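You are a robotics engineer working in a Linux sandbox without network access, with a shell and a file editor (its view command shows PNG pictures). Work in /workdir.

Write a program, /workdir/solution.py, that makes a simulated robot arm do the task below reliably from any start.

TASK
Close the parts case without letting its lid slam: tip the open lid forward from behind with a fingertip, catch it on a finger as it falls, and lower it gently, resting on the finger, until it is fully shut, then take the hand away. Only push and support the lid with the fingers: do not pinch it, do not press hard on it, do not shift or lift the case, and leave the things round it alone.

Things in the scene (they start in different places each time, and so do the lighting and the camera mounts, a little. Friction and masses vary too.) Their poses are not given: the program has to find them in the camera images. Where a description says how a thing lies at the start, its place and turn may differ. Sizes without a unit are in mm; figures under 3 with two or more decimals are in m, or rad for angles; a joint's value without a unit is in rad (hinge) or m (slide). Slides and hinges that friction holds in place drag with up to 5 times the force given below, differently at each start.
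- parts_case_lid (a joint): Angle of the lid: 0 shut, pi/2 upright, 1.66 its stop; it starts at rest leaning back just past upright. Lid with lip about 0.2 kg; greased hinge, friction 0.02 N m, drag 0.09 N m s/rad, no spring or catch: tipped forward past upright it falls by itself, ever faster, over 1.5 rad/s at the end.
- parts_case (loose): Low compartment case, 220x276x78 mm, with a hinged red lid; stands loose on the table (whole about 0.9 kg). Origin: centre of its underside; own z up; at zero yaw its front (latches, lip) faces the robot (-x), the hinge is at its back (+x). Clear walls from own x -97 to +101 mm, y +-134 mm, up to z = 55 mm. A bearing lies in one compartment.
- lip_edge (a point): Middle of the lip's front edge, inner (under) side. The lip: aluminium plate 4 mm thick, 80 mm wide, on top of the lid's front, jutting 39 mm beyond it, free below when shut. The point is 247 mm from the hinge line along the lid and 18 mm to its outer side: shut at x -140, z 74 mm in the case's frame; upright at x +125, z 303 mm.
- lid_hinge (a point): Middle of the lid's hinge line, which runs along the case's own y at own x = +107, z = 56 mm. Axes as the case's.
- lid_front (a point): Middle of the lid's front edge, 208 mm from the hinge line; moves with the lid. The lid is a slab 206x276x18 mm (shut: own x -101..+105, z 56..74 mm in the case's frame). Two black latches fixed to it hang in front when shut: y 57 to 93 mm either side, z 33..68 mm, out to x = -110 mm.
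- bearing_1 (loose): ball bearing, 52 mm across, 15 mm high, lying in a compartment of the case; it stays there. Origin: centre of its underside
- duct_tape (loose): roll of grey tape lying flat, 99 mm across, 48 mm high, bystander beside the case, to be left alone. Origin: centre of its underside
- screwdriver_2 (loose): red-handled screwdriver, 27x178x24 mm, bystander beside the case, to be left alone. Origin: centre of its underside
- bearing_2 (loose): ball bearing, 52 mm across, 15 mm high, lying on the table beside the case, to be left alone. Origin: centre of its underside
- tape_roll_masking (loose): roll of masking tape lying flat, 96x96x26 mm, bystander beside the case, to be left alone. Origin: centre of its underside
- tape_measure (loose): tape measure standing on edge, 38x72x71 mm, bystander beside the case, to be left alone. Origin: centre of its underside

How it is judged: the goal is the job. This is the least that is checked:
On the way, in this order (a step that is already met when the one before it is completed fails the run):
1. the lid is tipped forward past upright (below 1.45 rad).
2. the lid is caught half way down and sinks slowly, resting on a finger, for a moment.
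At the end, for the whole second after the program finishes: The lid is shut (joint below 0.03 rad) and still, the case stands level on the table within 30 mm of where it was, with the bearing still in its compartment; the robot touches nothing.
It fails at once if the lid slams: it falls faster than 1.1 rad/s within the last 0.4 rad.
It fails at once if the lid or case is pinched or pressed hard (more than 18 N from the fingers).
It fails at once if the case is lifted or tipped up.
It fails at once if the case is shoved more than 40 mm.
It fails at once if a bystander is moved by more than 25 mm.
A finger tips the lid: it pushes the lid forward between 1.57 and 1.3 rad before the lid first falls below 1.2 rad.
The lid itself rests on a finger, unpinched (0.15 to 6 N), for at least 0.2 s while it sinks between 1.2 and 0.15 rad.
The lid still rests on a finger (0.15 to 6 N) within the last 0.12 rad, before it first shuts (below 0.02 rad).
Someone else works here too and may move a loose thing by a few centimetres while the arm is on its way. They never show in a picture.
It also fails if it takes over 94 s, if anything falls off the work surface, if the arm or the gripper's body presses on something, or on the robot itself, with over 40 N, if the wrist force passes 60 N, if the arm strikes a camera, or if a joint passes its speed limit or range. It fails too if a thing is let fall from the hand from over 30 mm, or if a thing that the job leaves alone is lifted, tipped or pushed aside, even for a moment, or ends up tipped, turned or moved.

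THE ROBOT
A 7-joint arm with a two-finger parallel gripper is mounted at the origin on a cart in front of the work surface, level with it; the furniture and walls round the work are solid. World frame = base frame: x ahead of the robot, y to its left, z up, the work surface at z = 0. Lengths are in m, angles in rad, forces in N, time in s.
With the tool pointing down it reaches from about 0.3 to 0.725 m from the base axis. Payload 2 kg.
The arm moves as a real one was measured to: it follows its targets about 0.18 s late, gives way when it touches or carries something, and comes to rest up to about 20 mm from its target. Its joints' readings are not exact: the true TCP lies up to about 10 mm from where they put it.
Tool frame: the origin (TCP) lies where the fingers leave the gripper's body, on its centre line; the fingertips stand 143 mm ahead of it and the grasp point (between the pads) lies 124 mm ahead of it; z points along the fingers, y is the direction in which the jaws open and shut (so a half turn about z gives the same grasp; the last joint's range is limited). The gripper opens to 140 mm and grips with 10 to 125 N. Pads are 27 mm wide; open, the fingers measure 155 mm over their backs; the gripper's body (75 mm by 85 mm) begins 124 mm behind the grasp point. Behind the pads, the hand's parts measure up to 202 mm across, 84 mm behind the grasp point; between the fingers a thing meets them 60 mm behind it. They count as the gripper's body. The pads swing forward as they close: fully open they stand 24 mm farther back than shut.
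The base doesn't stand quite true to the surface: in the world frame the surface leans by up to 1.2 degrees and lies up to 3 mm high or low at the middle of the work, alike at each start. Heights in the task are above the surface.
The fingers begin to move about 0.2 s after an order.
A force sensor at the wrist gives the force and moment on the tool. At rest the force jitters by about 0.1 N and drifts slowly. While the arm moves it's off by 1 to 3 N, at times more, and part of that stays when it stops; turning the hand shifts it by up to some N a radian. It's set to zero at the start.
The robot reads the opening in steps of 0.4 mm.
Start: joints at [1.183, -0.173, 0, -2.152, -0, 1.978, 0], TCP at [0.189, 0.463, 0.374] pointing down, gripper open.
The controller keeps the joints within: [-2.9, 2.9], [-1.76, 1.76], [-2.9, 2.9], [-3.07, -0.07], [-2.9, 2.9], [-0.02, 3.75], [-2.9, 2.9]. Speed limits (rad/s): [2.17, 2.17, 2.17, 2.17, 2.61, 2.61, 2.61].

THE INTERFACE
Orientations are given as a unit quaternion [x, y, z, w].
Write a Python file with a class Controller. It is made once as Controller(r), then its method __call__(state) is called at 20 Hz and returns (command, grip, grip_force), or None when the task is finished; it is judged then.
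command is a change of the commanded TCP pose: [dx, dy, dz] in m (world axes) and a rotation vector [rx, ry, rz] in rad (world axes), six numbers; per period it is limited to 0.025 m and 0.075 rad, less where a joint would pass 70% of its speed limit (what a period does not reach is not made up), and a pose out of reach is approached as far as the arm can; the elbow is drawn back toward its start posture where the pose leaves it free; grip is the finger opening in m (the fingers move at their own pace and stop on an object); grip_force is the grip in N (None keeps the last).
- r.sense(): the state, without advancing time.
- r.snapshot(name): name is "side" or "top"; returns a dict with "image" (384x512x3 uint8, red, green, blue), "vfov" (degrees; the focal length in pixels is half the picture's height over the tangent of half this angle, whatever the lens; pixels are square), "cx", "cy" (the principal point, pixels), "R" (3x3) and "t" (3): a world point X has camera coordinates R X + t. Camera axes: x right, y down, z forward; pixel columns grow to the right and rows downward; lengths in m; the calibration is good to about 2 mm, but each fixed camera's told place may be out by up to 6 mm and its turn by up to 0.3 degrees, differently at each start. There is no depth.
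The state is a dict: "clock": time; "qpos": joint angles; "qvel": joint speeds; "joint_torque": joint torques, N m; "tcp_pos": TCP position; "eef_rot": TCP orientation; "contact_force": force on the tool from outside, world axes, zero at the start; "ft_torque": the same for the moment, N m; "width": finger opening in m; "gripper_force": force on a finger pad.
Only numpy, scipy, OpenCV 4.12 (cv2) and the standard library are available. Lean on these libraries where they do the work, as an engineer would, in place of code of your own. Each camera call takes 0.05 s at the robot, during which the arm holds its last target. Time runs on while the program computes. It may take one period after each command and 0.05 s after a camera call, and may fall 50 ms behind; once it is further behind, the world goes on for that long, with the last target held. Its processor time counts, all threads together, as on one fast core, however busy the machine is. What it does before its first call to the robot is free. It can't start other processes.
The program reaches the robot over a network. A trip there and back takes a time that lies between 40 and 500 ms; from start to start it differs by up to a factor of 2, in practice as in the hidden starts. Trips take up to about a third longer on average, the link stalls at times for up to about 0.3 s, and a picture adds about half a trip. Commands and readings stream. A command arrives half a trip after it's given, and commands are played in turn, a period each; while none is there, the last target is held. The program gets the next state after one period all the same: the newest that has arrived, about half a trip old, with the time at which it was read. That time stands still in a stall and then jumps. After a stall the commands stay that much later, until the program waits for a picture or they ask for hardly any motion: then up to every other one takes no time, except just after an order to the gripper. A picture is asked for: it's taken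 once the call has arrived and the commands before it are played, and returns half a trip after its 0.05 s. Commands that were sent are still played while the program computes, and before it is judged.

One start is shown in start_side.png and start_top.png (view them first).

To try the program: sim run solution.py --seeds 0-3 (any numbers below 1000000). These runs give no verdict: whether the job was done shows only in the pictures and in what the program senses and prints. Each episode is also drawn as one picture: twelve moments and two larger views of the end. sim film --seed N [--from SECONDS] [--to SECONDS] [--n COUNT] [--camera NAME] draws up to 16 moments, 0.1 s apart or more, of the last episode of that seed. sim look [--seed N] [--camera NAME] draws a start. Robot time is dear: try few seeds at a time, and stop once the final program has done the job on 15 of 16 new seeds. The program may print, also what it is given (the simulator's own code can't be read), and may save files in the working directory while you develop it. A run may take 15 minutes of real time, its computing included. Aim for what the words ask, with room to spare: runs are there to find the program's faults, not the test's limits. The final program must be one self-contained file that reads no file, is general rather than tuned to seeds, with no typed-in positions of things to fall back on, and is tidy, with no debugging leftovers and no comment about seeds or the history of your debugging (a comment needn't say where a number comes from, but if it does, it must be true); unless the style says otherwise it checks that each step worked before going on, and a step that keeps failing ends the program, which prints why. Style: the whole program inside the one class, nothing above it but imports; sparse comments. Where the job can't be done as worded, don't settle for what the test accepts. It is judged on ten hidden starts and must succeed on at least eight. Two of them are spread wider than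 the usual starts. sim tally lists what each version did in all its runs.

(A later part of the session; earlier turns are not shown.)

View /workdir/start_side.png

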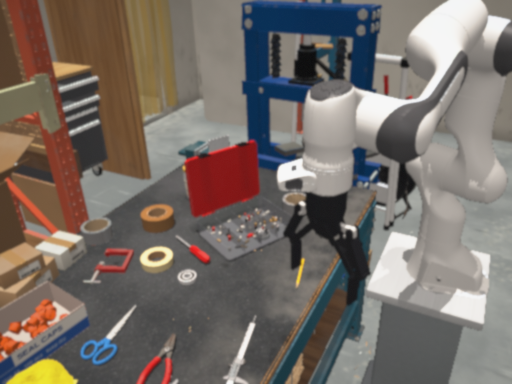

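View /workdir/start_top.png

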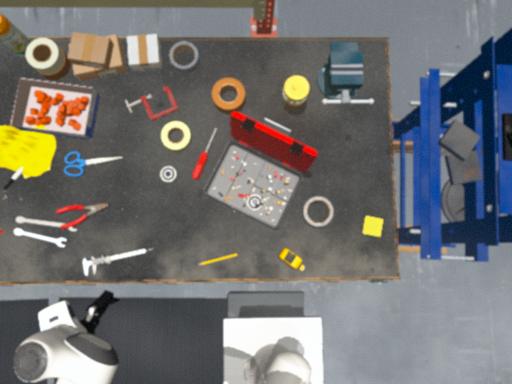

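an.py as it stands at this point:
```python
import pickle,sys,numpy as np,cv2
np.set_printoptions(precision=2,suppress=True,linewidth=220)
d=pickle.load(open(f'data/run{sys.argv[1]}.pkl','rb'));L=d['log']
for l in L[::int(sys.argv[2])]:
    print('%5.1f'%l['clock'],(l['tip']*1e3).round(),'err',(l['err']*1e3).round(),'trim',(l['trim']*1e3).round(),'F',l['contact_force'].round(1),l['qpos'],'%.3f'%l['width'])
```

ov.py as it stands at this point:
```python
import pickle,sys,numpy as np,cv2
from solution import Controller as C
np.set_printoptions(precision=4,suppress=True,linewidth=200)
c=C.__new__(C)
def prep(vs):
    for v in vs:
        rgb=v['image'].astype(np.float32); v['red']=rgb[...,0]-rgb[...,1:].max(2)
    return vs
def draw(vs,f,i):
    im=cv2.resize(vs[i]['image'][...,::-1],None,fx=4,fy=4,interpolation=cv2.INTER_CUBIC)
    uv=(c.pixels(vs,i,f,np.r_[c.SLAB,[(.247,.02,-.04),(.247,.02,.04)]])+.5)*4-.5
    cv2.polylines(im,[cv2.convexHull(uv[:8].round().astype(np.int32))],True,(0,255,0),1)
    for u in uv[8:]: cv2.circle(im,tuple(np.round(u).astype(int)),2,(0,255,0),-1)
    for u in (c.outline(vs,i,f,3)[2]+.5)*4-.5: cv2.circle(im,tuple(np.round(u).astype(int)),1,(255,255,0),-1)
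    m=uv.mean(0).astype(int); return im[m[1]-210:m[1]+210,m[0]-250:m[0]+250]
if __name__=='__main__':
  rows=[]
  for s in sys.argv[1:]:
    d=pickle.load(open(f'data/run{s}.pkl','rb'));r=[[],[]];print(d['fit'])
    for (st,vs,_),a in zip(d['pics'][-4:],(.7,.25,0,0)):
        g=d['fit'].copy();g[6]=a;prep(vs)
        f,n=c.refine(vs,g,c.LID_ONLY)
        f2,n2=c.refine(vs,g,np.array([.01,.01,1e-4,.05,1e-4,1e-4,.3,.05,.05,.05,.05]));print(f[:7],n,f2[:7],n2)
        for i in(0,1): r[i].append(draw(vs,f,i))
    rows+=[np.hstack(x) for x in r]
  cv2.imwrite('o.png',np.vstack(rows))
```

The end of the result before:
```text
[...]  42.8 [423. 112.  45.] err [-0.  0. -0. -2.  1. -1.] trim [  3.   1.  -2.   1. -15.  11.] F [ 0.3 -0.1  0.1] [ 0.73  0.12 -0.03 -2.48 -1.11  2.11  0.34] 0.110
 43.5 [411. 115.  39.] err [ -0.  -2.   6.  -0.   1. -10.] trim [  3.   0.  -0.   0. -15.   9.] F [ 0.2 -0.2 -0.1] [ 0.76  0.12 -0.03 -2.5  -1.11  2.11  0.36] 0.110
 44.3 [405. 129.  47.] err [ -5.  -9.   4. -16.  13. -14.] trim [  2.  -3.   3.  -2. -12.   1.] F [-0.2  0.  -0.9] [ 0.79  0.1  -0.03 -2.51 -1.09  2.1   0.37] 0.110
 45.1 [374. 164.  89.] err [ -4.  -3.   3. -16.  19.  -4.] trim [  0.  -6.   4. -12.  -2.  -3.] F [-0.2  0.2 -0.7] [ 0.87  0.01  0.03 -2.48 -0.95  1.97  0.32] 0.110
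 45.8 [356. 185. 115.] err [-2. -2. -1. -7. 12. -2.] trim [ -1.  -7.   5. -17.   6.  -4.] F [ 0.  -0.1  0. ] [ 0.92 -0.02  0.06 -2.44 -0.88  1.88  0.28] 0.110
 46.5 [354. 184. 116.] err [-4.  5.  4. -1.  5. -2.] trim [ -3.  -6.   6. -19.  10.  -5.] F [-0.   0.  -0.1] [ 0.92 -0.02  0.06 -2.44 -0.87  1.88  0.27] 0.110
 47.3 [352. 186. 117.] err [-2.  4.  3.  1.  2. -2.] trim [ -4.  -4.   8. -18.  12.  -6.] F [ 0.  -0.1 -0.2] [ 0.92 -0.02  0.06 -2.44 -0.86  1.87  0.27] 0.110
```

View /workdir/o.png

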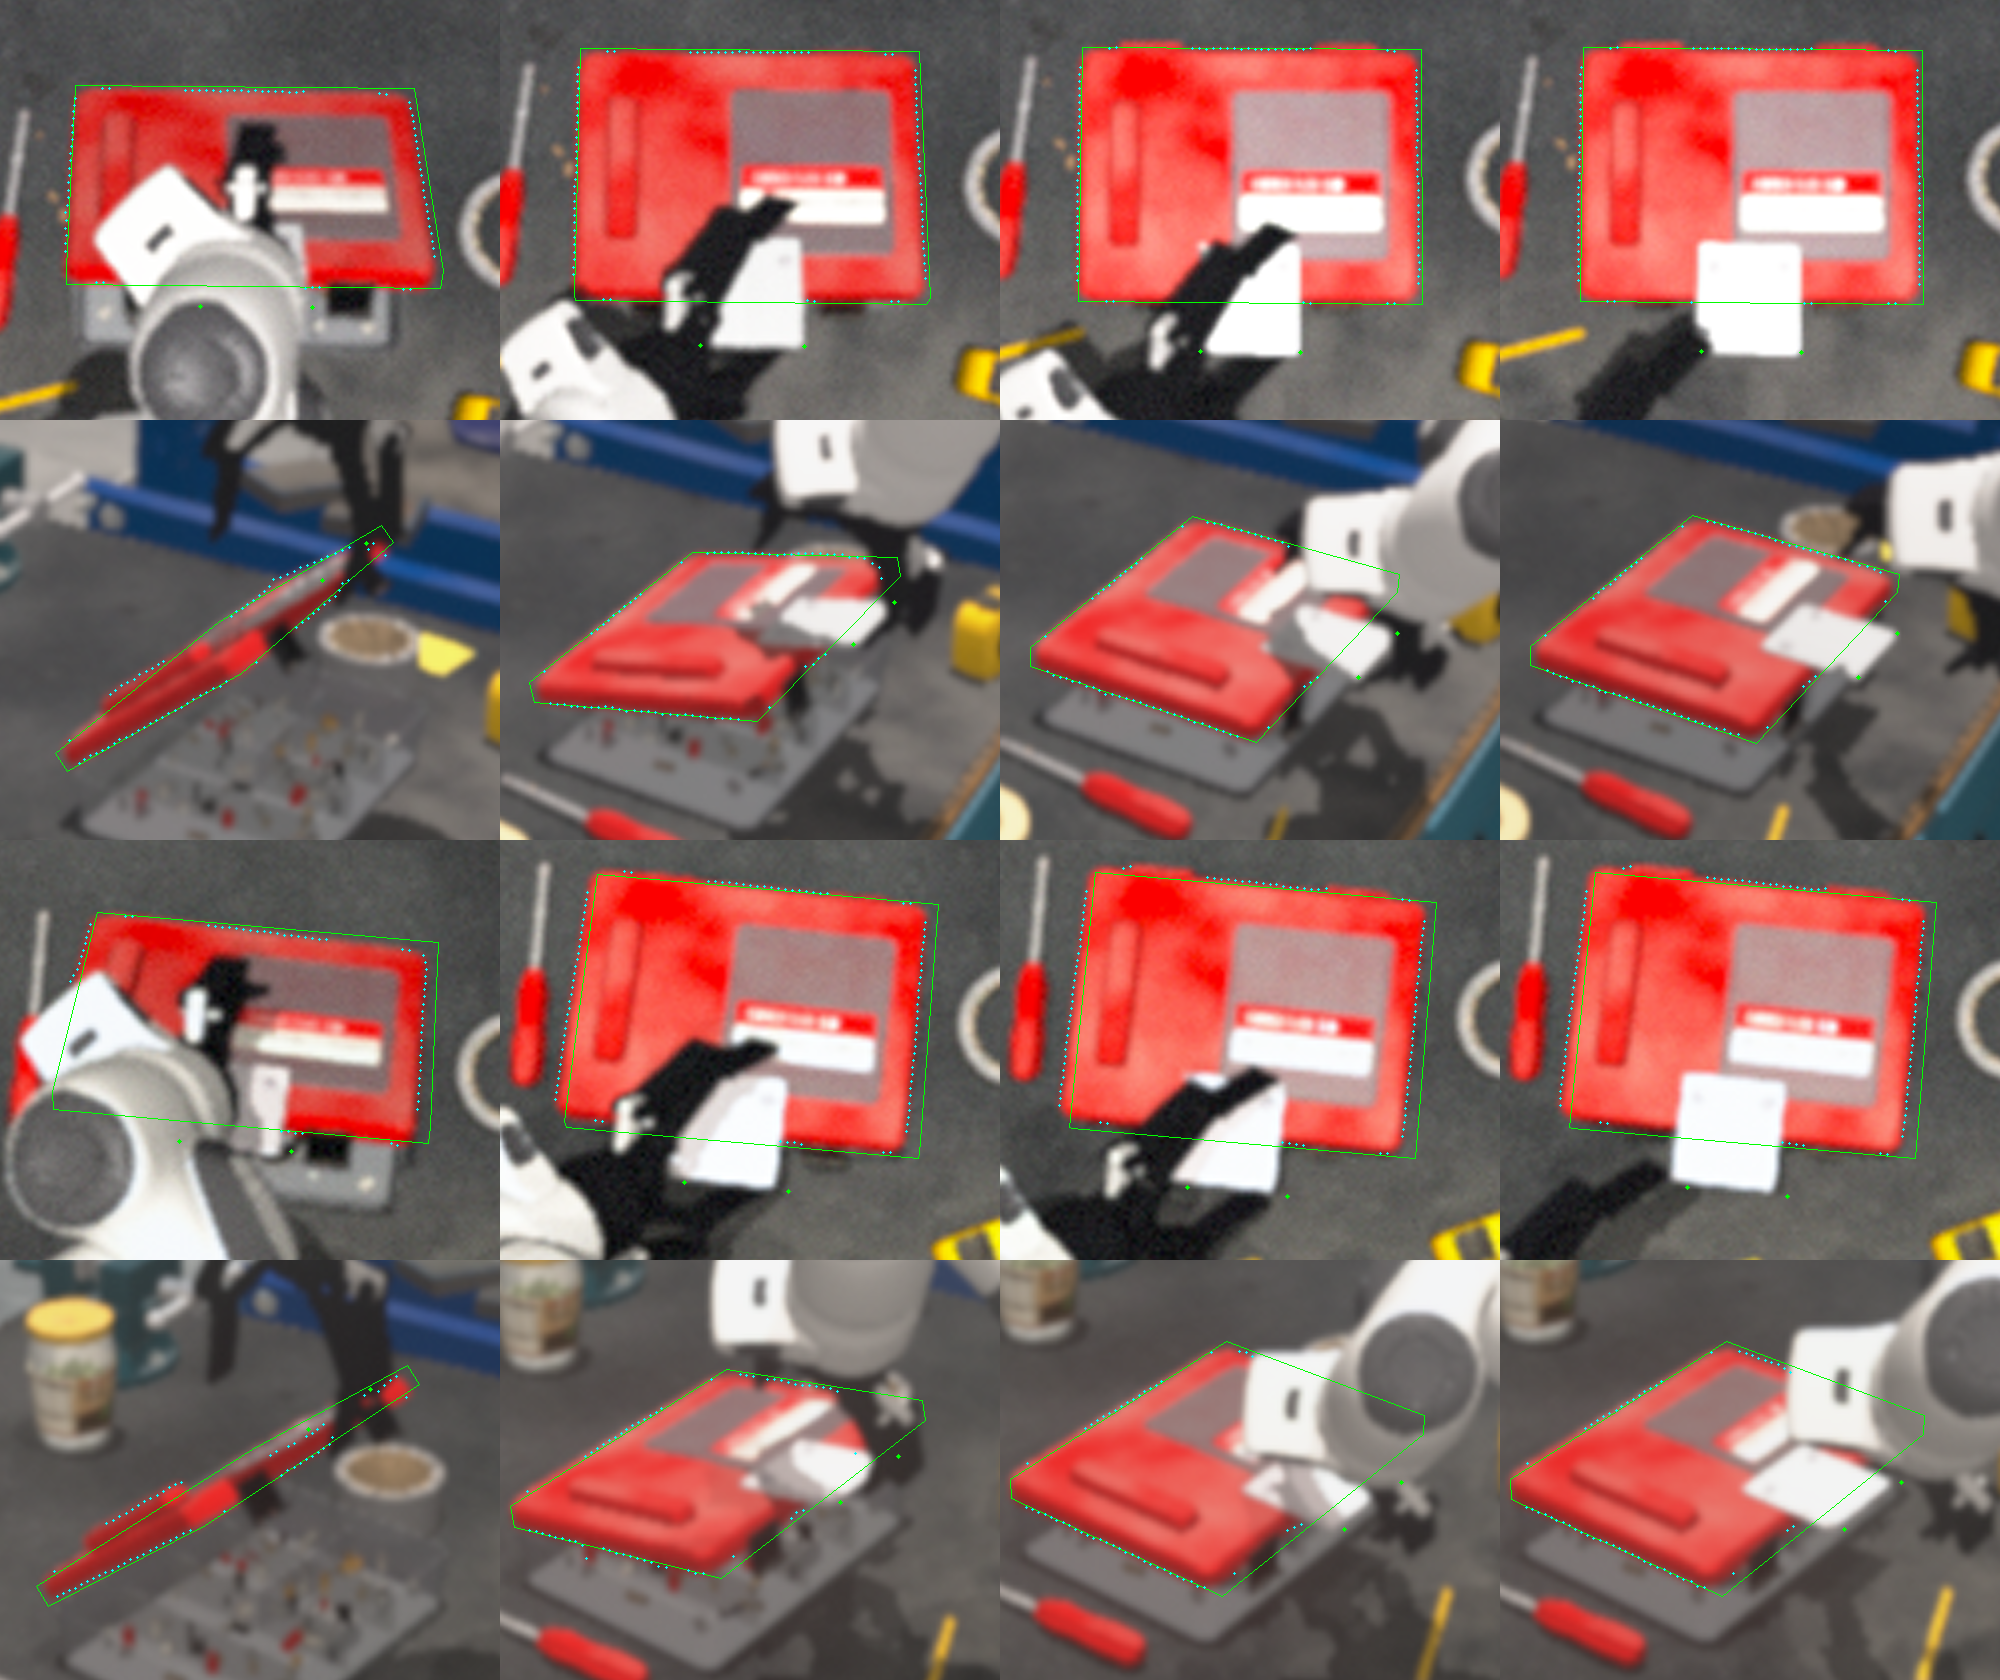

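```bash
cd /workdir; cat > df.py <<'E'
import pickle,sys,numpy as np,cv2
rows=[]
for s in sys.argv[1:]:
  d=pickle.load(open(f'data/run{s}.pkl','rb'));P=d['pics']
  print([p[1][0]['t'] for p in P][::3])
  for i,(x0,y0) in enumerate(((170,100),(150,150))):
    g=lambda k:cv2.resize(cv2.cvtColor(P[k][1][i]['image'][y0:y0+140,x0:x0+160],cv2.COLOR_RGB2GRAY),None,fx=3,fy=3,interpolation=cv2.INTER_CUBIC)
    rows.append(np.hstack([np.dstack([g(a),g(a),g(b)]) for a,b in((0,2),(2,3),(3,4),(0,-1))]))
cv2.imwrite('o.png',np.clip(np.vstack(rows)*1.5,0,255))
E
python df.py 3 4; python an.py 4 2 | awk '$1>18.5 && $1<23.5' | cut -c1-150
```

View /workdir/o.png

```text
[array([0.06803933, 0.52439606, 1.46656072]), array([0.06803933, 0.52439606, 1.46656072]), array([0.06803933, 0.52439606, 1.46656072])]
[array([0.06895746, 0.54894069, 1.42986898]), array([0.06895746, 0.54894069, 1.42986898]), array([0.06895746, 0.54894069, 1.42986898])]
 18.6 [596. 106. 247.] err [-0. -1.  2. -0. -0.  0.] trim [  3.  -4.   3. -13. -26.  -7.] F [0.3 0.  0.1] [ 0.21  0.11 -0.04 -1.84 -0.06  2.15 -1.24] 
 18.7 [595. 107. 247.] err [-1. -1.  1. -0.  1.  0.] trim [  3.  -4.   3. -13. -26.  -7.] F [0.4 0.2 0.1] [ 0.21  0.11 -0.03 -1.85 -0.06  2.15 -1.24] 
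 18.8 [593. 107. 247.] err [ 0. -1.  1. -1.  1.  0.] trim [  3.  -4.   3. -14. -26.  -7.] F [0.6 0.1 0.4] [ 0.21  0.1  -0.03 -1.86 -0.06  2.16 -1.24] 
 18.9 [591. 107. 247.] err [ 0. -1.  1. -1.  2.  0.] trim [  3.  -4.   4. -14. -26.  -7.] F [0.7 0.2 0.2] [ 0.21  0.09 -0.03 -1.86 -0.06  2.16 -1.24] 
 18.9 [589. 108. 247.] err [ 0. -1.  0. -1.  3. -0.] trim [  3.  -4.   4. -14. -26.  -7.] F [ 0.8 -0.1  0.6] [ 0.21  0.09 -0.03 -1.87 -0.06  2.16 -1.2
 19.1 [586. 108. 247.] err [-1. -1. -0. -1.  3. -0.] trim [  3.  -4.   4. -14. -25.  -7.] F [0.6 0.1 0.4] [ 0.21  0.08 -0.03 -1.88 -0.07  2.16 -1.24] 
 19.2 [583. 108. 247.] err [-0. -1. -0. -1.  3. -0.] trim [  3.  -4.   4. -14. -25.  -7.] F [0.9 0.2 0.4] [ 0.21  0.07 -0.03 -1.9  -0.07  2.17 -1.24] 
 19.3 [580. 108. 246.] err [-0. -1. -0. -1.  3.  0.] trim [  3.  -5.   4. -14. -25.  -7.] F [ 0.4 -0.1  0.2] [ 0.21  0.06 -0.03 -1.91 -0.07  2.17 -1.2
 19.4 [577. 108. 246.] err [ 0. -1. -0. -1.  2.  0.] trim [  3.  -5.   4. -14. -25.  -7.] F [ 0.4 -0.   0.7] [ 0.21  0.05 -0.03 -1.92 -0.07  2.17 -1.2
 19.4 [575. 108. 245.] err [-0. -0. -0. -1.  2.  0.] trim [  3.  -5.   4. -14. -25.  -7.] F [-0.   0.1  0.4] [ 0.21  0.05 -0.03 -1.93 -0.07  2.17 -1.2
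 19.5 [572. 109. 245.] err [-0. -0. -0. -1.  1.  0.] trim [  3.  -5.   4. -14. -25.  -7.] F [0.4 0.1 0.4] [ 0.21  0.04 -0.02 -1.94 -0.07  2.18 -1.23] 
 19.7 [568. 109. 244.] err [ 1. -0.  0. -1.  1.  0.] trim [  3.  -5.   4. -14. -25.  -7.] F [0.4 0.  0.4] [ 0.21  0.03 -0.02 -1.95 -0.07  2.18 -1.23] 
 19.8 [565. 109. 243.] err [-1.  0. -0. -1.  0.  0.] trim [  3.  -5.   3. -14. -24.  -7.] F [ 0.2  0.1 -0. ] [ 0.21  0.02 -0.02 -1.96 -0.07  2.18 -1.2
 19.9 [562. 109. 242.] err [-0.  0.  0. -1. -0.  1.] trim [  3.  -5.   3. -14. -24.  -7.] F [ 0.3 -0.1  0.4] [ 0.21  0.01 -0.02 -1.98 -0.07  2.19 -1.2
 19.9 [560. 109. 241.] err [-1.  0.  0. -1. -1.  1.] trim [  3.  -5.   4. -15. -25.  -7.] F [0.5 0.1 0.1] [ 0.21  0.01 -0.02 -1.99 -0.07  2.19 -1.22] 
 20.1 [556. 110. 240.] err [-0.  1.  0. -1. -1.  1.] trim [  3.  -5.   4. -15. -25.  -7.] F [ 0.8 -0.2  0.4] [ 0.21 -0.   -0.02 -2.   -0.07  2.19 -1.2
 20.1 [554. 110. 239.] err [ 0.  1.  1. -1. -2.  1.] trim [  3.  -5.   4. -15. -25.  -7.] F [0.4 0.1 0.2] [ 0.21 -0.01 -0.02 -2.01 -0.07  2.2  -1.22] 
 20.3 [550. 110. 238.] err [ 0.  1.  1. -0. -2.  1.] trim [  3.  -4.   4. -15. -25.  -7.] F [0.8 0.  0.4] [ 0.21 -0.02 -0.01 -2.02 -0.07  2.2  -1.21] 
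 20.4 [547. 110. 236.] err [-0.  1.  1. -0. -2.  1.] trim [  3.  -4.   4. -15. -25.  -7.] F [ 0.3 -0.2  0.6] [ 0.21 -0.02 -0.01 -2.04 -0.08  2.21 -1.2
 20.4 [545. 111. 235.] err [-1.  1.  1. -0. -3.  1.] trim [  2.  -4.   4. -15. -25.  -7.] F [ 0.8 -0.3  0.2] [ 0.21 -0.03 -0.01 -2.04 -0.08  2.21 -1.2
 20.5 [542. 111. 233.] err [-1.  1.  1.  0. -3.  1.] trim [  2.  -4.   4. -15. -25.  -7.] F [ 0.3 -0.3  0.4] [ 0.21 -0.04 -0.01 -2.06 -0.08  2.22 -1.2
 20.7 [538. 111. 230.] err [-1.  1.  1.  0. -3.  1.] trim [  2.  -4.   4. -15. -26.  -7.] F [0.1 0.2 0.5] [ 0.21 -0.04 -0.01 -2.07 -0.08  2.22 -1.2 ] 
 20.8 [535. 112. 229.] err [-1.  1.  1.  0. -3.  1.] trim [  2.  -4.   4. -15. -26.  -7.] F [ 0.3 -0.1  0.1] [ 0.21 -0.05 -0.01 -2.09 -0.08  2.23 -1.2
 20.8 [533. 112. 227.] err [-1.  1.  1.  0. -3.  1.] trim [  2.  -4.   4. -15. -26.  -6.] F [ 0.3 -0.   0.4] [ 0.21 -0.06 -0.   -2.1  -0.08  2.23 -1.2
 21.0 [530. 112. 225.] err [-1.  2.  1.  5. -4.  2.] trim [  2.  -4.   4. -14. -26.  -6.] F [ 0.5 -0.2  0.2] [ 0.21 -0.06 -0.   -2.11 -0.09  2.24 -1.1
 21.1 [527. 111. 223.] err [-1.  3.  1. 12. -5.  4.] trim [  2.  -4.   4. -14. -27.  -6.] F [ 0.1 -0.1  0.3] [ 0.21 -0.07  0.   -2.12 -0.1   2.24 -1.1
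 21.2 [524. 111. 222.] err [-1.  3.  1. 11. -4.  4.] trim [  2.  -3.   4. -13. -27.  -6.] F [-0.  -0.1  0.4] [ 0.21 -0.07  0.01 -2.13 -0.11  2.24 -1.1
 21.3 [521. 111. 220.] err [-1.  2.  1. 12. -4.  4.] trim [  2.  -3.   4. -12. -27.  -6.] F [-0.   0.2  0.4] [ 0.21 -0.07  0.01 -2.14 -0.12  2.24 -1.1
 21.3 [519. 111. 218.] err [-1.  2.  0.  9. -3.  4.] trim [  2.  -3.   4. -11. -27.  -5.] F [ 0.1  0.3 -0.1] [ 0.21 -0.08  0.02 -2.14 -0.13  2.24 -1.1
 21.4 [517. 111. 217.] err [-1.  2.  1.  9. -3.  4.] trim [  2.  -3.   4. -11. -28.  -5.] F [0.4 0.1 0.2] [ 0.21 -0.08  0.02 -2.15 -0.15  2.24 -1.13] 
 21.6 [514. 111. 215.] err [-1.  2.  1. 10. -2.  5.] trim [  2.  -3.   5. -10. -28.  -5.] F [-0.3  0.3  0.3] [ 0.21 -0.08  0.03 -2.16 -0.16  2.24 -1.1
 21.6 [513. 112. 213.] err [-0.  2.  1. 12. -2.  5.] trim [  2.  -3.   5.  -9. -28.  -4.] F [0.2 0.1 0. ] [ 0.21 -0.08  0.03 -2.16 -0.17  2.24 -1.1 ] 
 21.7 [511. 112. 212.] err [-1.  2.  1. 10. -1.  5.] trim [  2.  -2.   5.  -8. -28.  -4.] F [-0.1 -0.1  0.2] [ 0.21 -0.09  0.04 -2.17 -0.18  2.24 -1.0
 21.9 [508. 112. 209.] err [-1.  2.  1. 10.  1.  5.] trim [  2.  -2.   5.  -8. -28.  -4.] F [-0.1  0.3 -0.1] [ 0.22 -0.09  0.04 -2.18 -0.2   2.24 -1.0
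 22.0 [506. 112. 208.] err [-1.  2.  1. 10.  1.  5.] trim [  2.  -2.   5.  -7. -28.  -3.] F [ 0.1 -0.1  0.4] [ 0.22 -0.09  0.04 -2.19 -0.21  2.24 -1.0
 22.1 [504. 112. 207.] err [-1.  2.  1.  8.  1.  5.] trim [  2.  -2.   5.  -7. -28.  -3.] F [0.4 0.5 0.2] [ 0.22 -0.1   0.05 -2.19 -0.22  2.25 -1.04] 
 22.2 [502. 112. 205.] err [-1.  2.  1.  8.  1.  5.] trim [  1.  -2.   5.  -6. -28.  -2.] F [ 0.4  0.3 -0.1] [ 0.22 -0.11  0.05 -2.21 -0.23  2.25 -1.0
 22.2 [501. 112. 204.] err [-1.  2.  0.  6. -0.  5.] trim [  1.  -2.   5.  -5. -28.  -2.] F [ 0.4  0.5 -0.2] [ 0.22 -0.11  0.06 -2.21 -0.24  2.26 -1.0
 22.4 [499. 112. 203.] err [-1.  1.  0.  5. -0.  5.] trim [  1.  -2.   5.  -5. -28.  -2.] F [ 0.5  0.2 -0.2] [ 0.22 -0.11  0.06 -2.22 -0.25  2.26 -1. 
 22.5 [498. 112. 202.] err [-0.  1.  0.  4. -0.  5.] trim [  1.  -2.   5.  -5. -28.  -1.] F [ 0.1  0.5 -0. ] [ 0.22 -0.12  0.06 -2.23 -0.27  2.27 -0.9
 22.6 [496. 112. 201.] err [-0.  1.  0.  4. -0.  5.] trim [  1.  -1.   5.  -5. -28.  -1.] F [ 0.3 -0.  -0.3] [ 0.23 -0.12  0.06 -2.24 -0.28  2.27 -0.9
 22.7 [495. 112. 200.] err [-0.  1. -0.  2. -1.  5.] trim [  1.  -1.   5.  -4. -28.  -1.] F [ 0.1  0.1 -0.2] [ 0.23 -0.13  0.07 -2.25 -0.28  2.27 -0.9
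 22.8 [494. 112. 199.] err [ 0.  1.  0.  3. -0.  5.] trim [  1.  -1.   5.  -4. -28.  -0.] F [-0.1  0.2  0.3] [ 0.23 -0.13  0.07 -2.25 -0.29  2.27 -0.9
 22.8 [493. 112. 198.] err [-0.  1. -0.  2. -1.  4.] trim [  1.  -1.   5.  -4. -28.  -0.] F [-0.9  0.3 -1.1] [ 0.23 -0.13  0.07 -2.26 -0.3   2.28 -0.9
 23.0 [491. 112. 196.] err [ 0.  1. -0. -3. -5.  4.] trim [  1.  -1.   5.  -4. -28.   0.] F [ 0.1 -0.1 -0.5] [ 0.23 -0.13  0.07 -2.26 -0.3   2.28 -0.9
 23.1 [491. 112. 196.] err [ 0.  1. -0. -5. -6.  3.] trim [  1.  -1.   5.  -4. -29.   0.] F [-0.1  0.  -0.4] [ 0.23 -0.13  0.07 -2.27 -0.31  2.28 -0.9
 23.2 [490. 112. 195.] err [ 0.  1. -0. -5. -6.  3.] trim [  1.  -1.   5.  -5. -29.   1.] F [-0.2  0.2 -0.3] [ 0.23 -0.14  0.07 -2.27 -0.31  2.28 -0.9
 23.3 [490. 112. 195.] err [ 0.  1. -0. -5. -6.  3.] trim [  1.  -1.   5.  -5. -29.   1.] F [-0.2  0.  -0.1] [ 0.23 -0.14  0.07 -2.27 -0.32  2.28 -0.9
 23.4 [489. 113. 195.] err [ 0.  1. -0. -6. -6.  2.] trim [  1.  -1.   5.  -6. -30.   1.] F [-0.3 -0.1 -0.3] [ 0.23 -0.14  0.07 -2.27 -0.32  2.28 -0.9
[ WARN:0@0.653] global loadsave.cpp:1063 imwrite_ Unsupported depth image for selected encoder is fallbacked to CV_8U.
```

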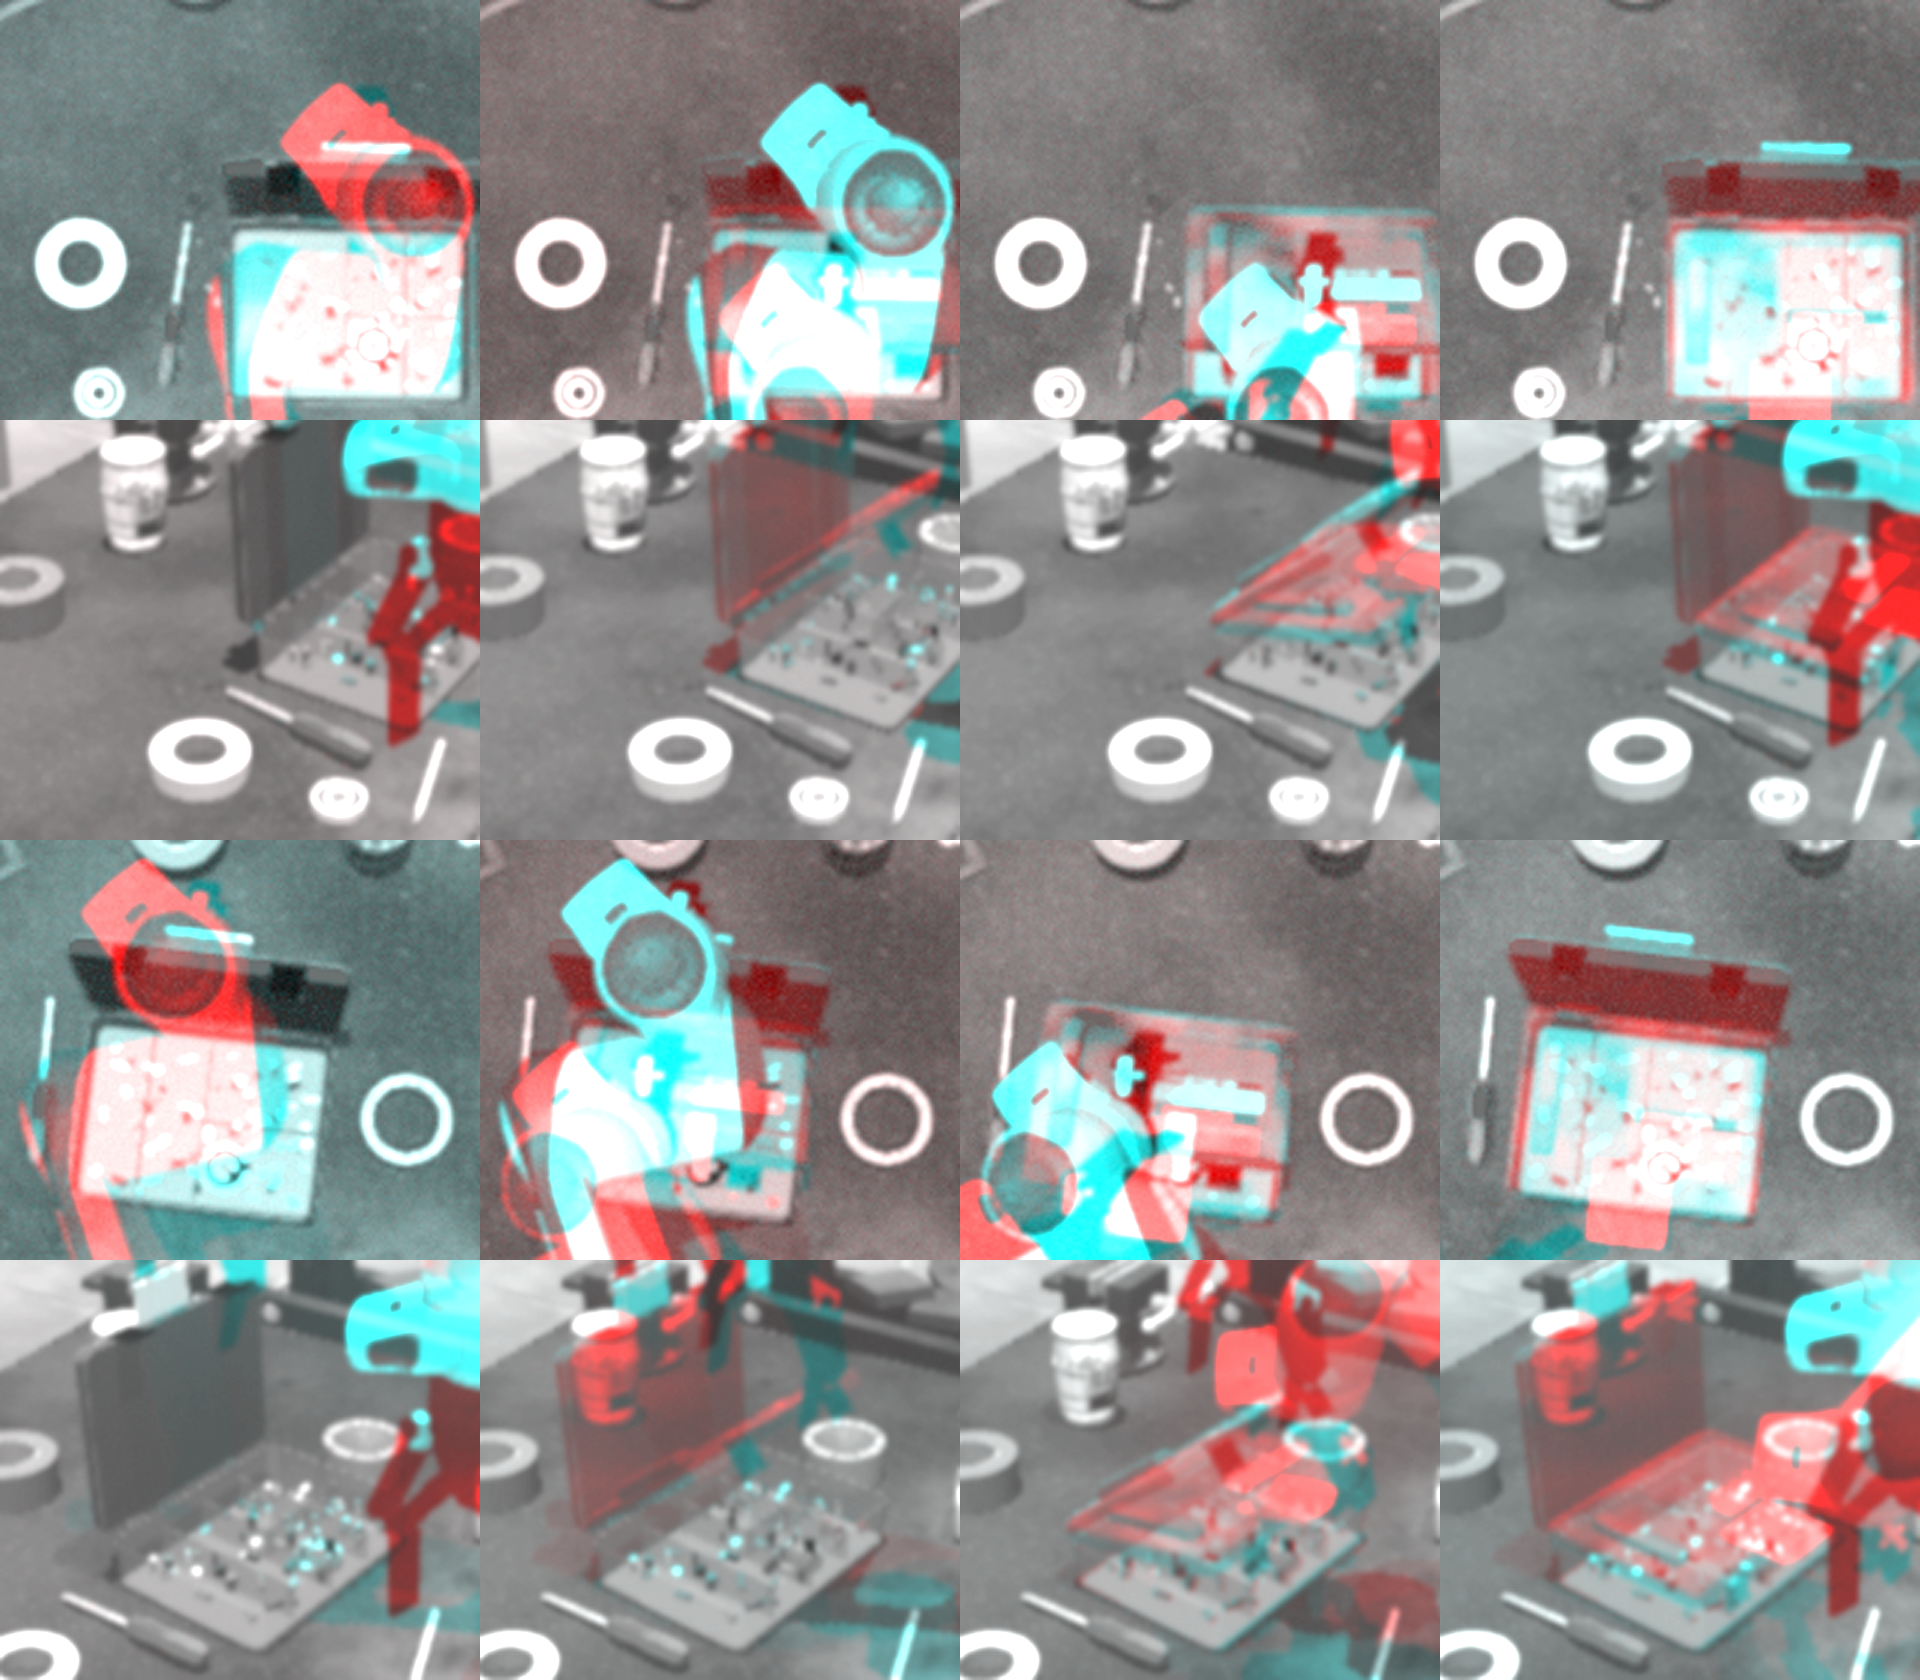

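```bash
cd /workdir; cat > ov2.py <<'E'
from ov import *
d=pickle.load(open('data/run4.pkl','rb'));R=[[],[]]
for k,a in((0,1.612),(2,1.612),(3,.68),(6,0)):
    vs=prep(d['pics'][k][1]);f=d['fit'].copy();f[6]=a;g=f.copy();g[6]=0
    for i in (0,1):
        im=cv2.resize(vs[i]['image'][...,::-1],None,fx=4,fy=4,interpolation=cv2.INTER_CUBIC)
        P=lambda f,p:((c.pixels(vs,i,f,np.array(p))+.5)*4-.5).round().astype(np.int32)
        cv2.polylines(im,[cv2.convexHull(P(f,c.SLAB))],True,(0,255,0),1)
        uv=P(g,[(.006,-.053,-.134),(.204,-.053,-.134),(.204,-.053,.134),(.006,-.053,.134)])
        cv2.polylines(im,[uv],True,(0,255,255),1);m=uv.mean(0).astype(int)
        R[i].append(im[m[1]-400:m[1]+180,m[0]-260:m[0]+240])
cv2.imwrite('o.png',np.vstack([np.hstack(r) for r in R]))
E
python ov2.py
```

View /workdir/o.png

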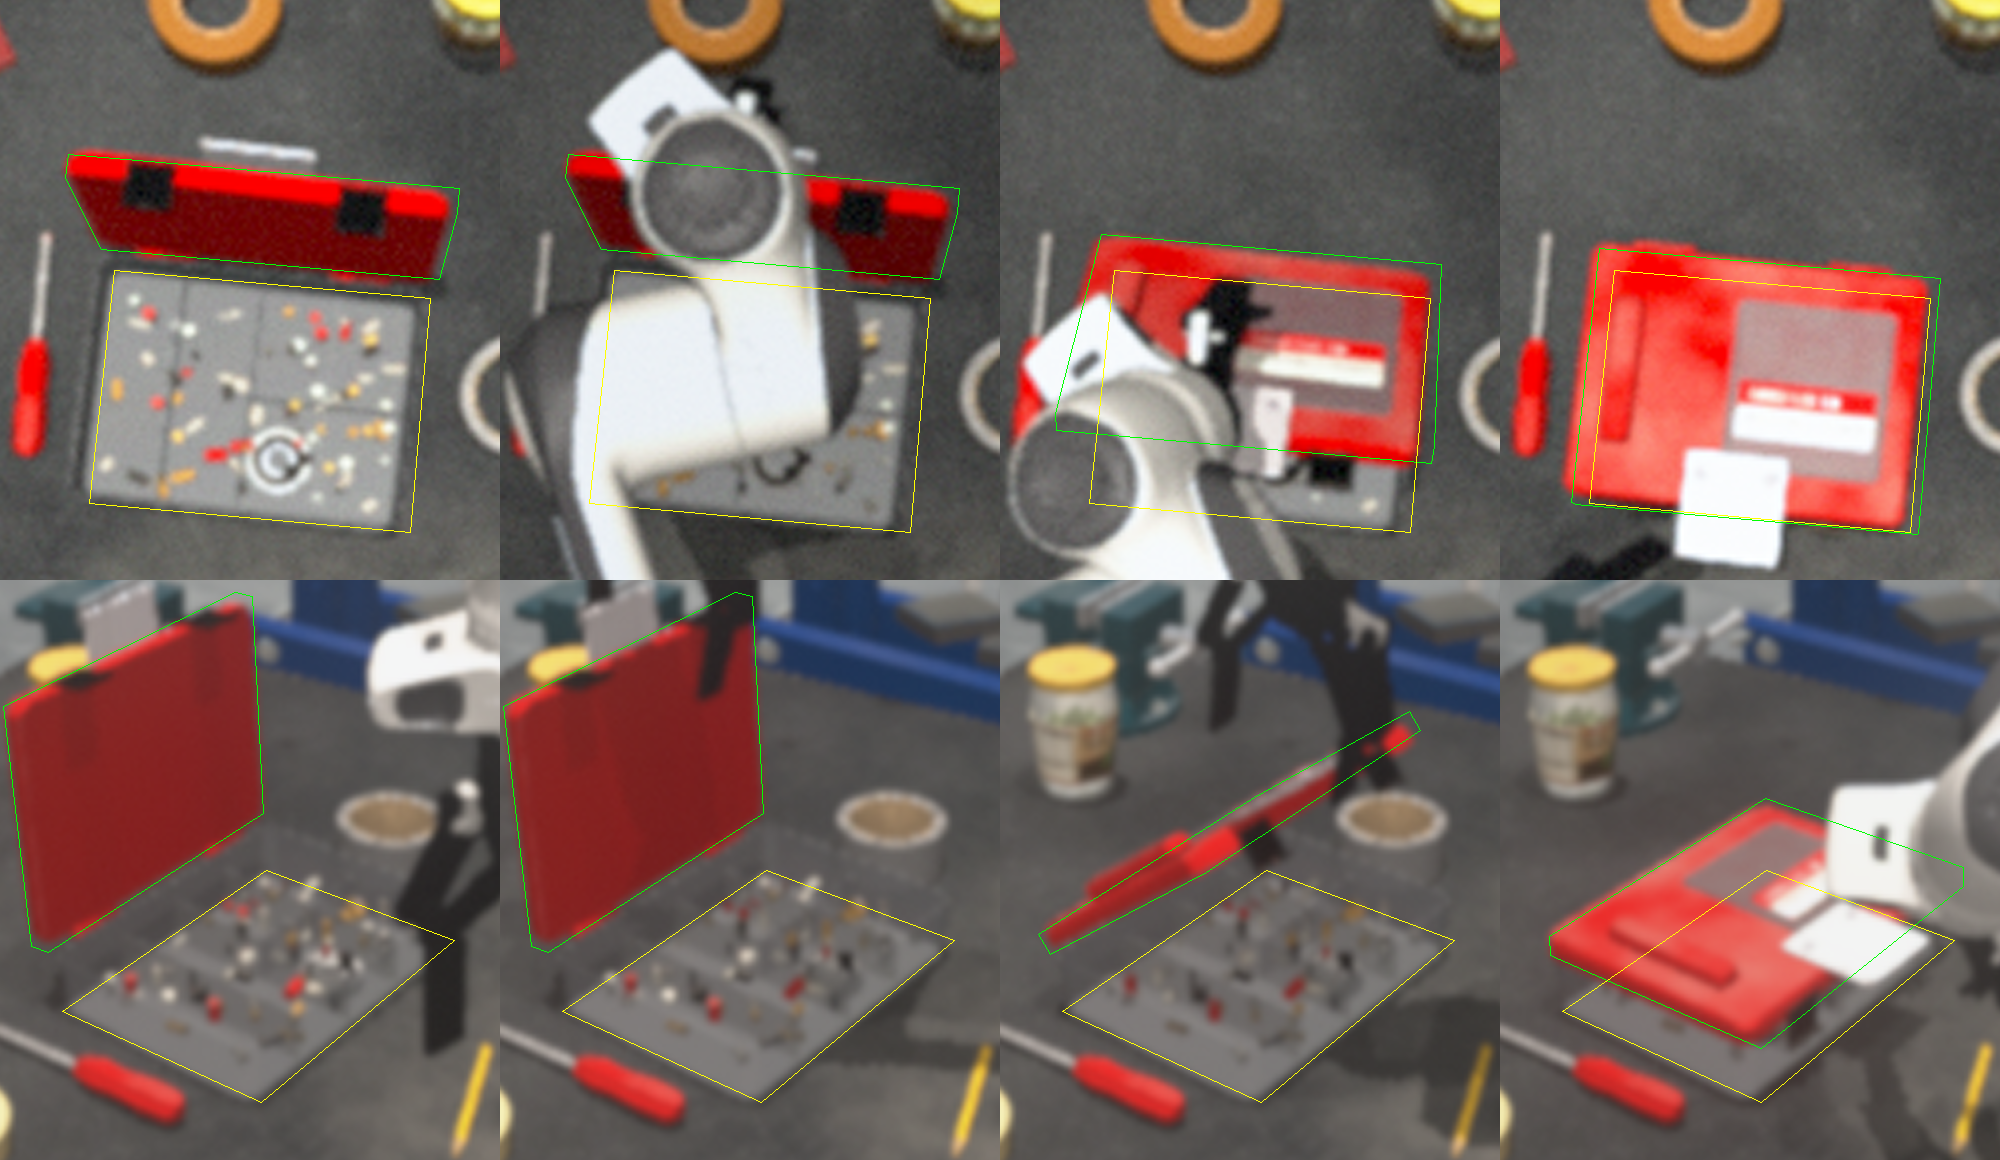

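```bash
cd /workdir; cat > res.py <<'E'
from ov import *
import glob
np.set_printoptions(precision=3)
def load(f):
    d=pickle.load(open(f,'rb'));vs=prep([d['top'],d['side']])
    for v in vs: v['f']=192/np.tan(np.radians(v['vfov'])/2)
    return vs
def report(vs,f):
    o=''
    for i in(0,1):
        P,N,U=c.outline(vs,i,f,4);e=((U-c.pixels(vs,i,f,P))*N).sum(1)
        for nm,m in(('L',P[:,2]>.1379),('R',P[:,2]<-.1379),('T',P[:,0]>.2079),('B',P[:,0]<.0021)):
            o+=' %s%+.1f/%+.1f'%(nm,np.median(e[m][:max(1,m.sum()//2)]),np.median(e[m][m.sum()//2:])) if m.sum()>1 else ' %s  ---    '%nm
        o+=' |'
    return o
if __name__=='__main__':
 for fn in sorted(glob.glob('data/cap*')):
    vs=load(fn);g=next(c.guess(vs[0]))
    for re in((16,10,6,3,2),(16,10,6,6,6)):
        f,n=c.refine(vs,g,c.FIRST,re);print(f,n,report(vs,f))
E
python res.py
```

```text
[ 0.557 -0.07  -0.004 -0.108  0.004  0.005  1.623 -0.17  -0.546  0.453  2.113] 133  L+0.1/-0.1 R-0.2/+0.0 T+0.3/-0.2 B+0.2/-0.1 | L-0.2/-0.0 R-0.0/-0.6 T-0.3/-0.7 B-0.0/-0.2 |
[ 0.557 -0.071 -0.004 -0.11   0.004  0.007  1.623 -0.596 -0.482  0.338  2.199] 135  L-0.0/-0.0 R-0.2/+0.0 T+0.2/-0.2 B+0.2/-0.1 | L-0.2/-0.0 R-0.0/-0.5 T-0.2/-0.5 B-0.1/-0.3 |
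[ 0.573  0.096 -0.     0.008 -0.001  0.003  1.602 -1.359  0.025  0.198 -0.842] 132  L+0.1/-0.3 R-1.4/-1.5 T+0.1/-0.3 B+0.3/-0.2 | L-0.2/+0.1 R-0.7/+0.0 T-0.1/-0.4 B-0.3/-0.7 |
[ 0.574  0.095 -0.002  0.005  0.001  0.006  1.6   -2.356  0.198  0.249 -1.349] 133  L-0.3/-0.7 R-0.8/-0.7 T+0.0/-0.4 B+0.4/-0.1 | L-0.3/-0.1 R-0.8/+0.0 T-0.2/-0.4 B-0.2/-0.5 |
[ 0.571  0.003 -0.003 -0.351 -0.     0.013  1.625 -0.364  0.638 -0.71   1.139] 142  L-0.2/-0.4 R-0.2/-0.3 T+0.3/-0.1 B+0.4/-0.0 | L+0.1/-0.3 R-0.2/-0.1 T-0.2/-0.4 B+0.1/-0.3 |
[ 0.572  0.002 -0.004 -0.356 -0.     0.016  1.625 -0.909  0.781 -0.814  1.101] 145  L-0.2/-0.3 R-0.3/-0.2 T+0.2/-0.2 B+0.3/+0.0 | L+0.0/-0.3 R-0.3/-0.1 T-0.2/-0.3 B-0.0/-0.2 |
[ 0.481 -0.033 -0.    -0.02  -0.001  0.003  1.599 -0.555  0.372 -0.188 -0.641] 120  L-0.2/-0.4 R-0.9/-0.5 T+0.0/-0.1 B+0.2/-0.0 | L-0.1/+0.0 R-0.2/-0.0 T+0.0/-0.3 B-0.2/-0.3 |
[ 0.481 -0.033 -0.001 -0.018 -0.     0.003  1.6   -0.69   0.413 -0.216 -0.784] 120  L-0.2/-0.5 R-0.6/-0.4 T-0.0/-0.2 B+0.2/-0.1 | L-0.2/+0.0 R-0.0/+0.1 T-0.0/-0.3 B-0.1/-0.3 |
[ 0.55   0.112 -0.003 -0.123  0.002  0.005  1.614 -0.227  1.02  -1.244  0.685] 133  L+0.1/-0.3 R-2.1/-2.1 T+0.3/-0.3 B+0.3/-0.2 | L-0.2/-0.0 R-0.3/-0.1 T-0.2/-0.5 B-0.2/-0.6 |
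[ 0.552  0.112 -0.005 -0.129  0.005  0.009  1.612 -1.713  1.095 -1.178  0.195] 129  L-0.5/-1.1 R-1.1/-1.0 T+0.1/-0.3 B+0.3/-0.1 | L-0.3/-0.1 R-0.4/-0.2 T-0.2/-0.4 B-0.2/-0.3 |
[ 0.531  0.041 -0.001  0.037  0.     0.006  1.594 -0.604  0.309 -0.258 -0.035] 130  L-0.1/-0.6 R-0.9/-0.7 T+0.2/-0.2 B+0.4/-0.1 | L-0.2/-0.0 R-0.1/-0.2 T-0.1/-0.4 B-0.2/-0.3 |
[ 0.531  0.04  -0.002  0.035  0.002  0.008  1.593 -1.07   0.413 -0.252 -0.213] 137  L-0.3/-0.5 R-0.7/-0.4 T+0.2/-0.2 B+0.3/-0.1 | L-0.2/-0.1 R-0.1/-0.2 T-0.1/-0.3 B-0.2/-0.3 |
[ 0.532  0.062 -0.001 -0.012  0.001  0.005  1.622 -0.743  0.354 -0.116 -0.39 ] 140  L-0.2/-0.6 R-0.7/-0.6 T-0.0/-0.1 B+0.2/+0.0 | L-0.0/-0.2 R-0.1/-0.0 T+0.0/-0.4 B-0.1/-0.5 |
[ 0.533  0.061 -0.002 -0.014  0.003  0.007  1.622 -1.156  0.464 -0.08  -0.505] 139  L-0.3/-0.5 R-0.6/-0.5 T-0.1/-0.2 B+0.2/+0.0 | L-0.1/-0.2 R-0.1/-0.0 T+0.1/-0.4 B-0.2/-0.3 |
[ 0.54   0.195 -0.001 -0.009  0.     0.003  1.601 -0.701  0.567 -0.69   0.064] 137  L+0.2/-0.2 R-1.7/-1.8 T+0.2/-0.2 B+0.2/-0.2 | L-0.2/-0.0 R-0.2/-0.0 T-0.1/-0.3 B-0.1/-0.3 |
[ 0.54   0.194 -0.003 -0.012  0.003  0.004  1.6   -1.9    0.599 -0.748 -0.348] 138  L-0.3/-0.7 R-0.9/-1.0 T-0.0/-0.2 B+0.2/-0.1 | L-0.3/-0.1 R-0.2/-0.1 T-0.1/-0.2 B-0.1/-0.3 |
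[ 0.514  0.014  0.    -0.043 -0.001  0.005  1.61  -1.324 -0.139  0.584 -1.023] 137  L-0.0/-0.2 R-1.0/-0.6 T+0.2/-0.2 B+0.3/-0.1 | L-0.2/-0.1 R-0.1/+0.0 T+0.1/-0.3 B-0.2/-0.5 |
[ 0.515  0.014 -0.001 -0.045  0.     0.007  1.61  -1.743 -0.037  0.643 -1.243] 141  L-0.3/-0.4 R-0.8/-0.3 T+0.1/-0.2 B+0.3/-0.1 | L-0.2/-0.1 R-0.2/-0.1 T+0.0/-0.3 B-0.1/-0.4 |
[ 0.562 -0.114 -0.004  0.176  0.004 -0.002  1.608  0.703 -0.422 -0.09   2.456] 123  L-1.1/-1.2 R-0.2/-0.1 T+0.1/-0.3 B+0.1/-0.2 | L-0.4/+0.4 R-0.2/+0.1 T-0.2/-0.6 B+0.1/-0.2 |
[ 0.564 -0.116 -0.006  0.176  0.006 -0.001  1.607  0.665 -0.299 -0.005  2.42 ] 130  L-0.5/-0.6 R-0.3/-0.5 T-0.2/-0.4 B+0.2/-0.1 | L-0.4/+0.4 R-0.2/+0.1 T-0.2/-0.4 B-0.1/-0.3 |
[ 0.552  0.036 -0.003 -0.022  0.002  0.004  1.608 -0.206  0.262 -0.46   0.84 ] 137  L-0.1/-0.7 R-0.2/-0.2 T+0.2/-0.2 B+0.2/-0.1 | L-0.1/-0.2 R-0.2/-0.0 T-0.2/-0.4 B-0.1/-0.3 |
[ 0.552  0.035 -0.004 -0.024  0.003  0.008  1.608 -0.61   0.394 -0.564  0.832] 137  L-0.0/-0.6 R-0.3/-0.3 T-0.1/-0.2 B+0.2/-0.1 | L-0.2/-0.2 R-0.2/-0.0 T-0.1/-0.3 B-0.2/-0.3 |
[ 0.557  0.115 -0.    -0.025 -0.001  0.001  1.591 -0.025  2.481 -2.64  -1.352] 135  L-0.9/-1.4 R-0.2/-0.4 T-0.0/-0.2 B+0.3/-0.1 | L-0.2/+0.0 R-0.2/-0.0 T+0.1/-0.4 B-0.3/-0.7 |
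[ 0.559  0.113 -0.002 -0.029  0.001  0.005  1.591 -0.605  2.799 -2.821 -1.574] 141  L-0.4/-0.9 R-0.6/-0.7 T-0.1/-0.2 B+0.2/+0.0 | L-0.2/-0.0 R-0.2/-0.0 T+0.0/-0.4 B-0.2/-0.4 |
```

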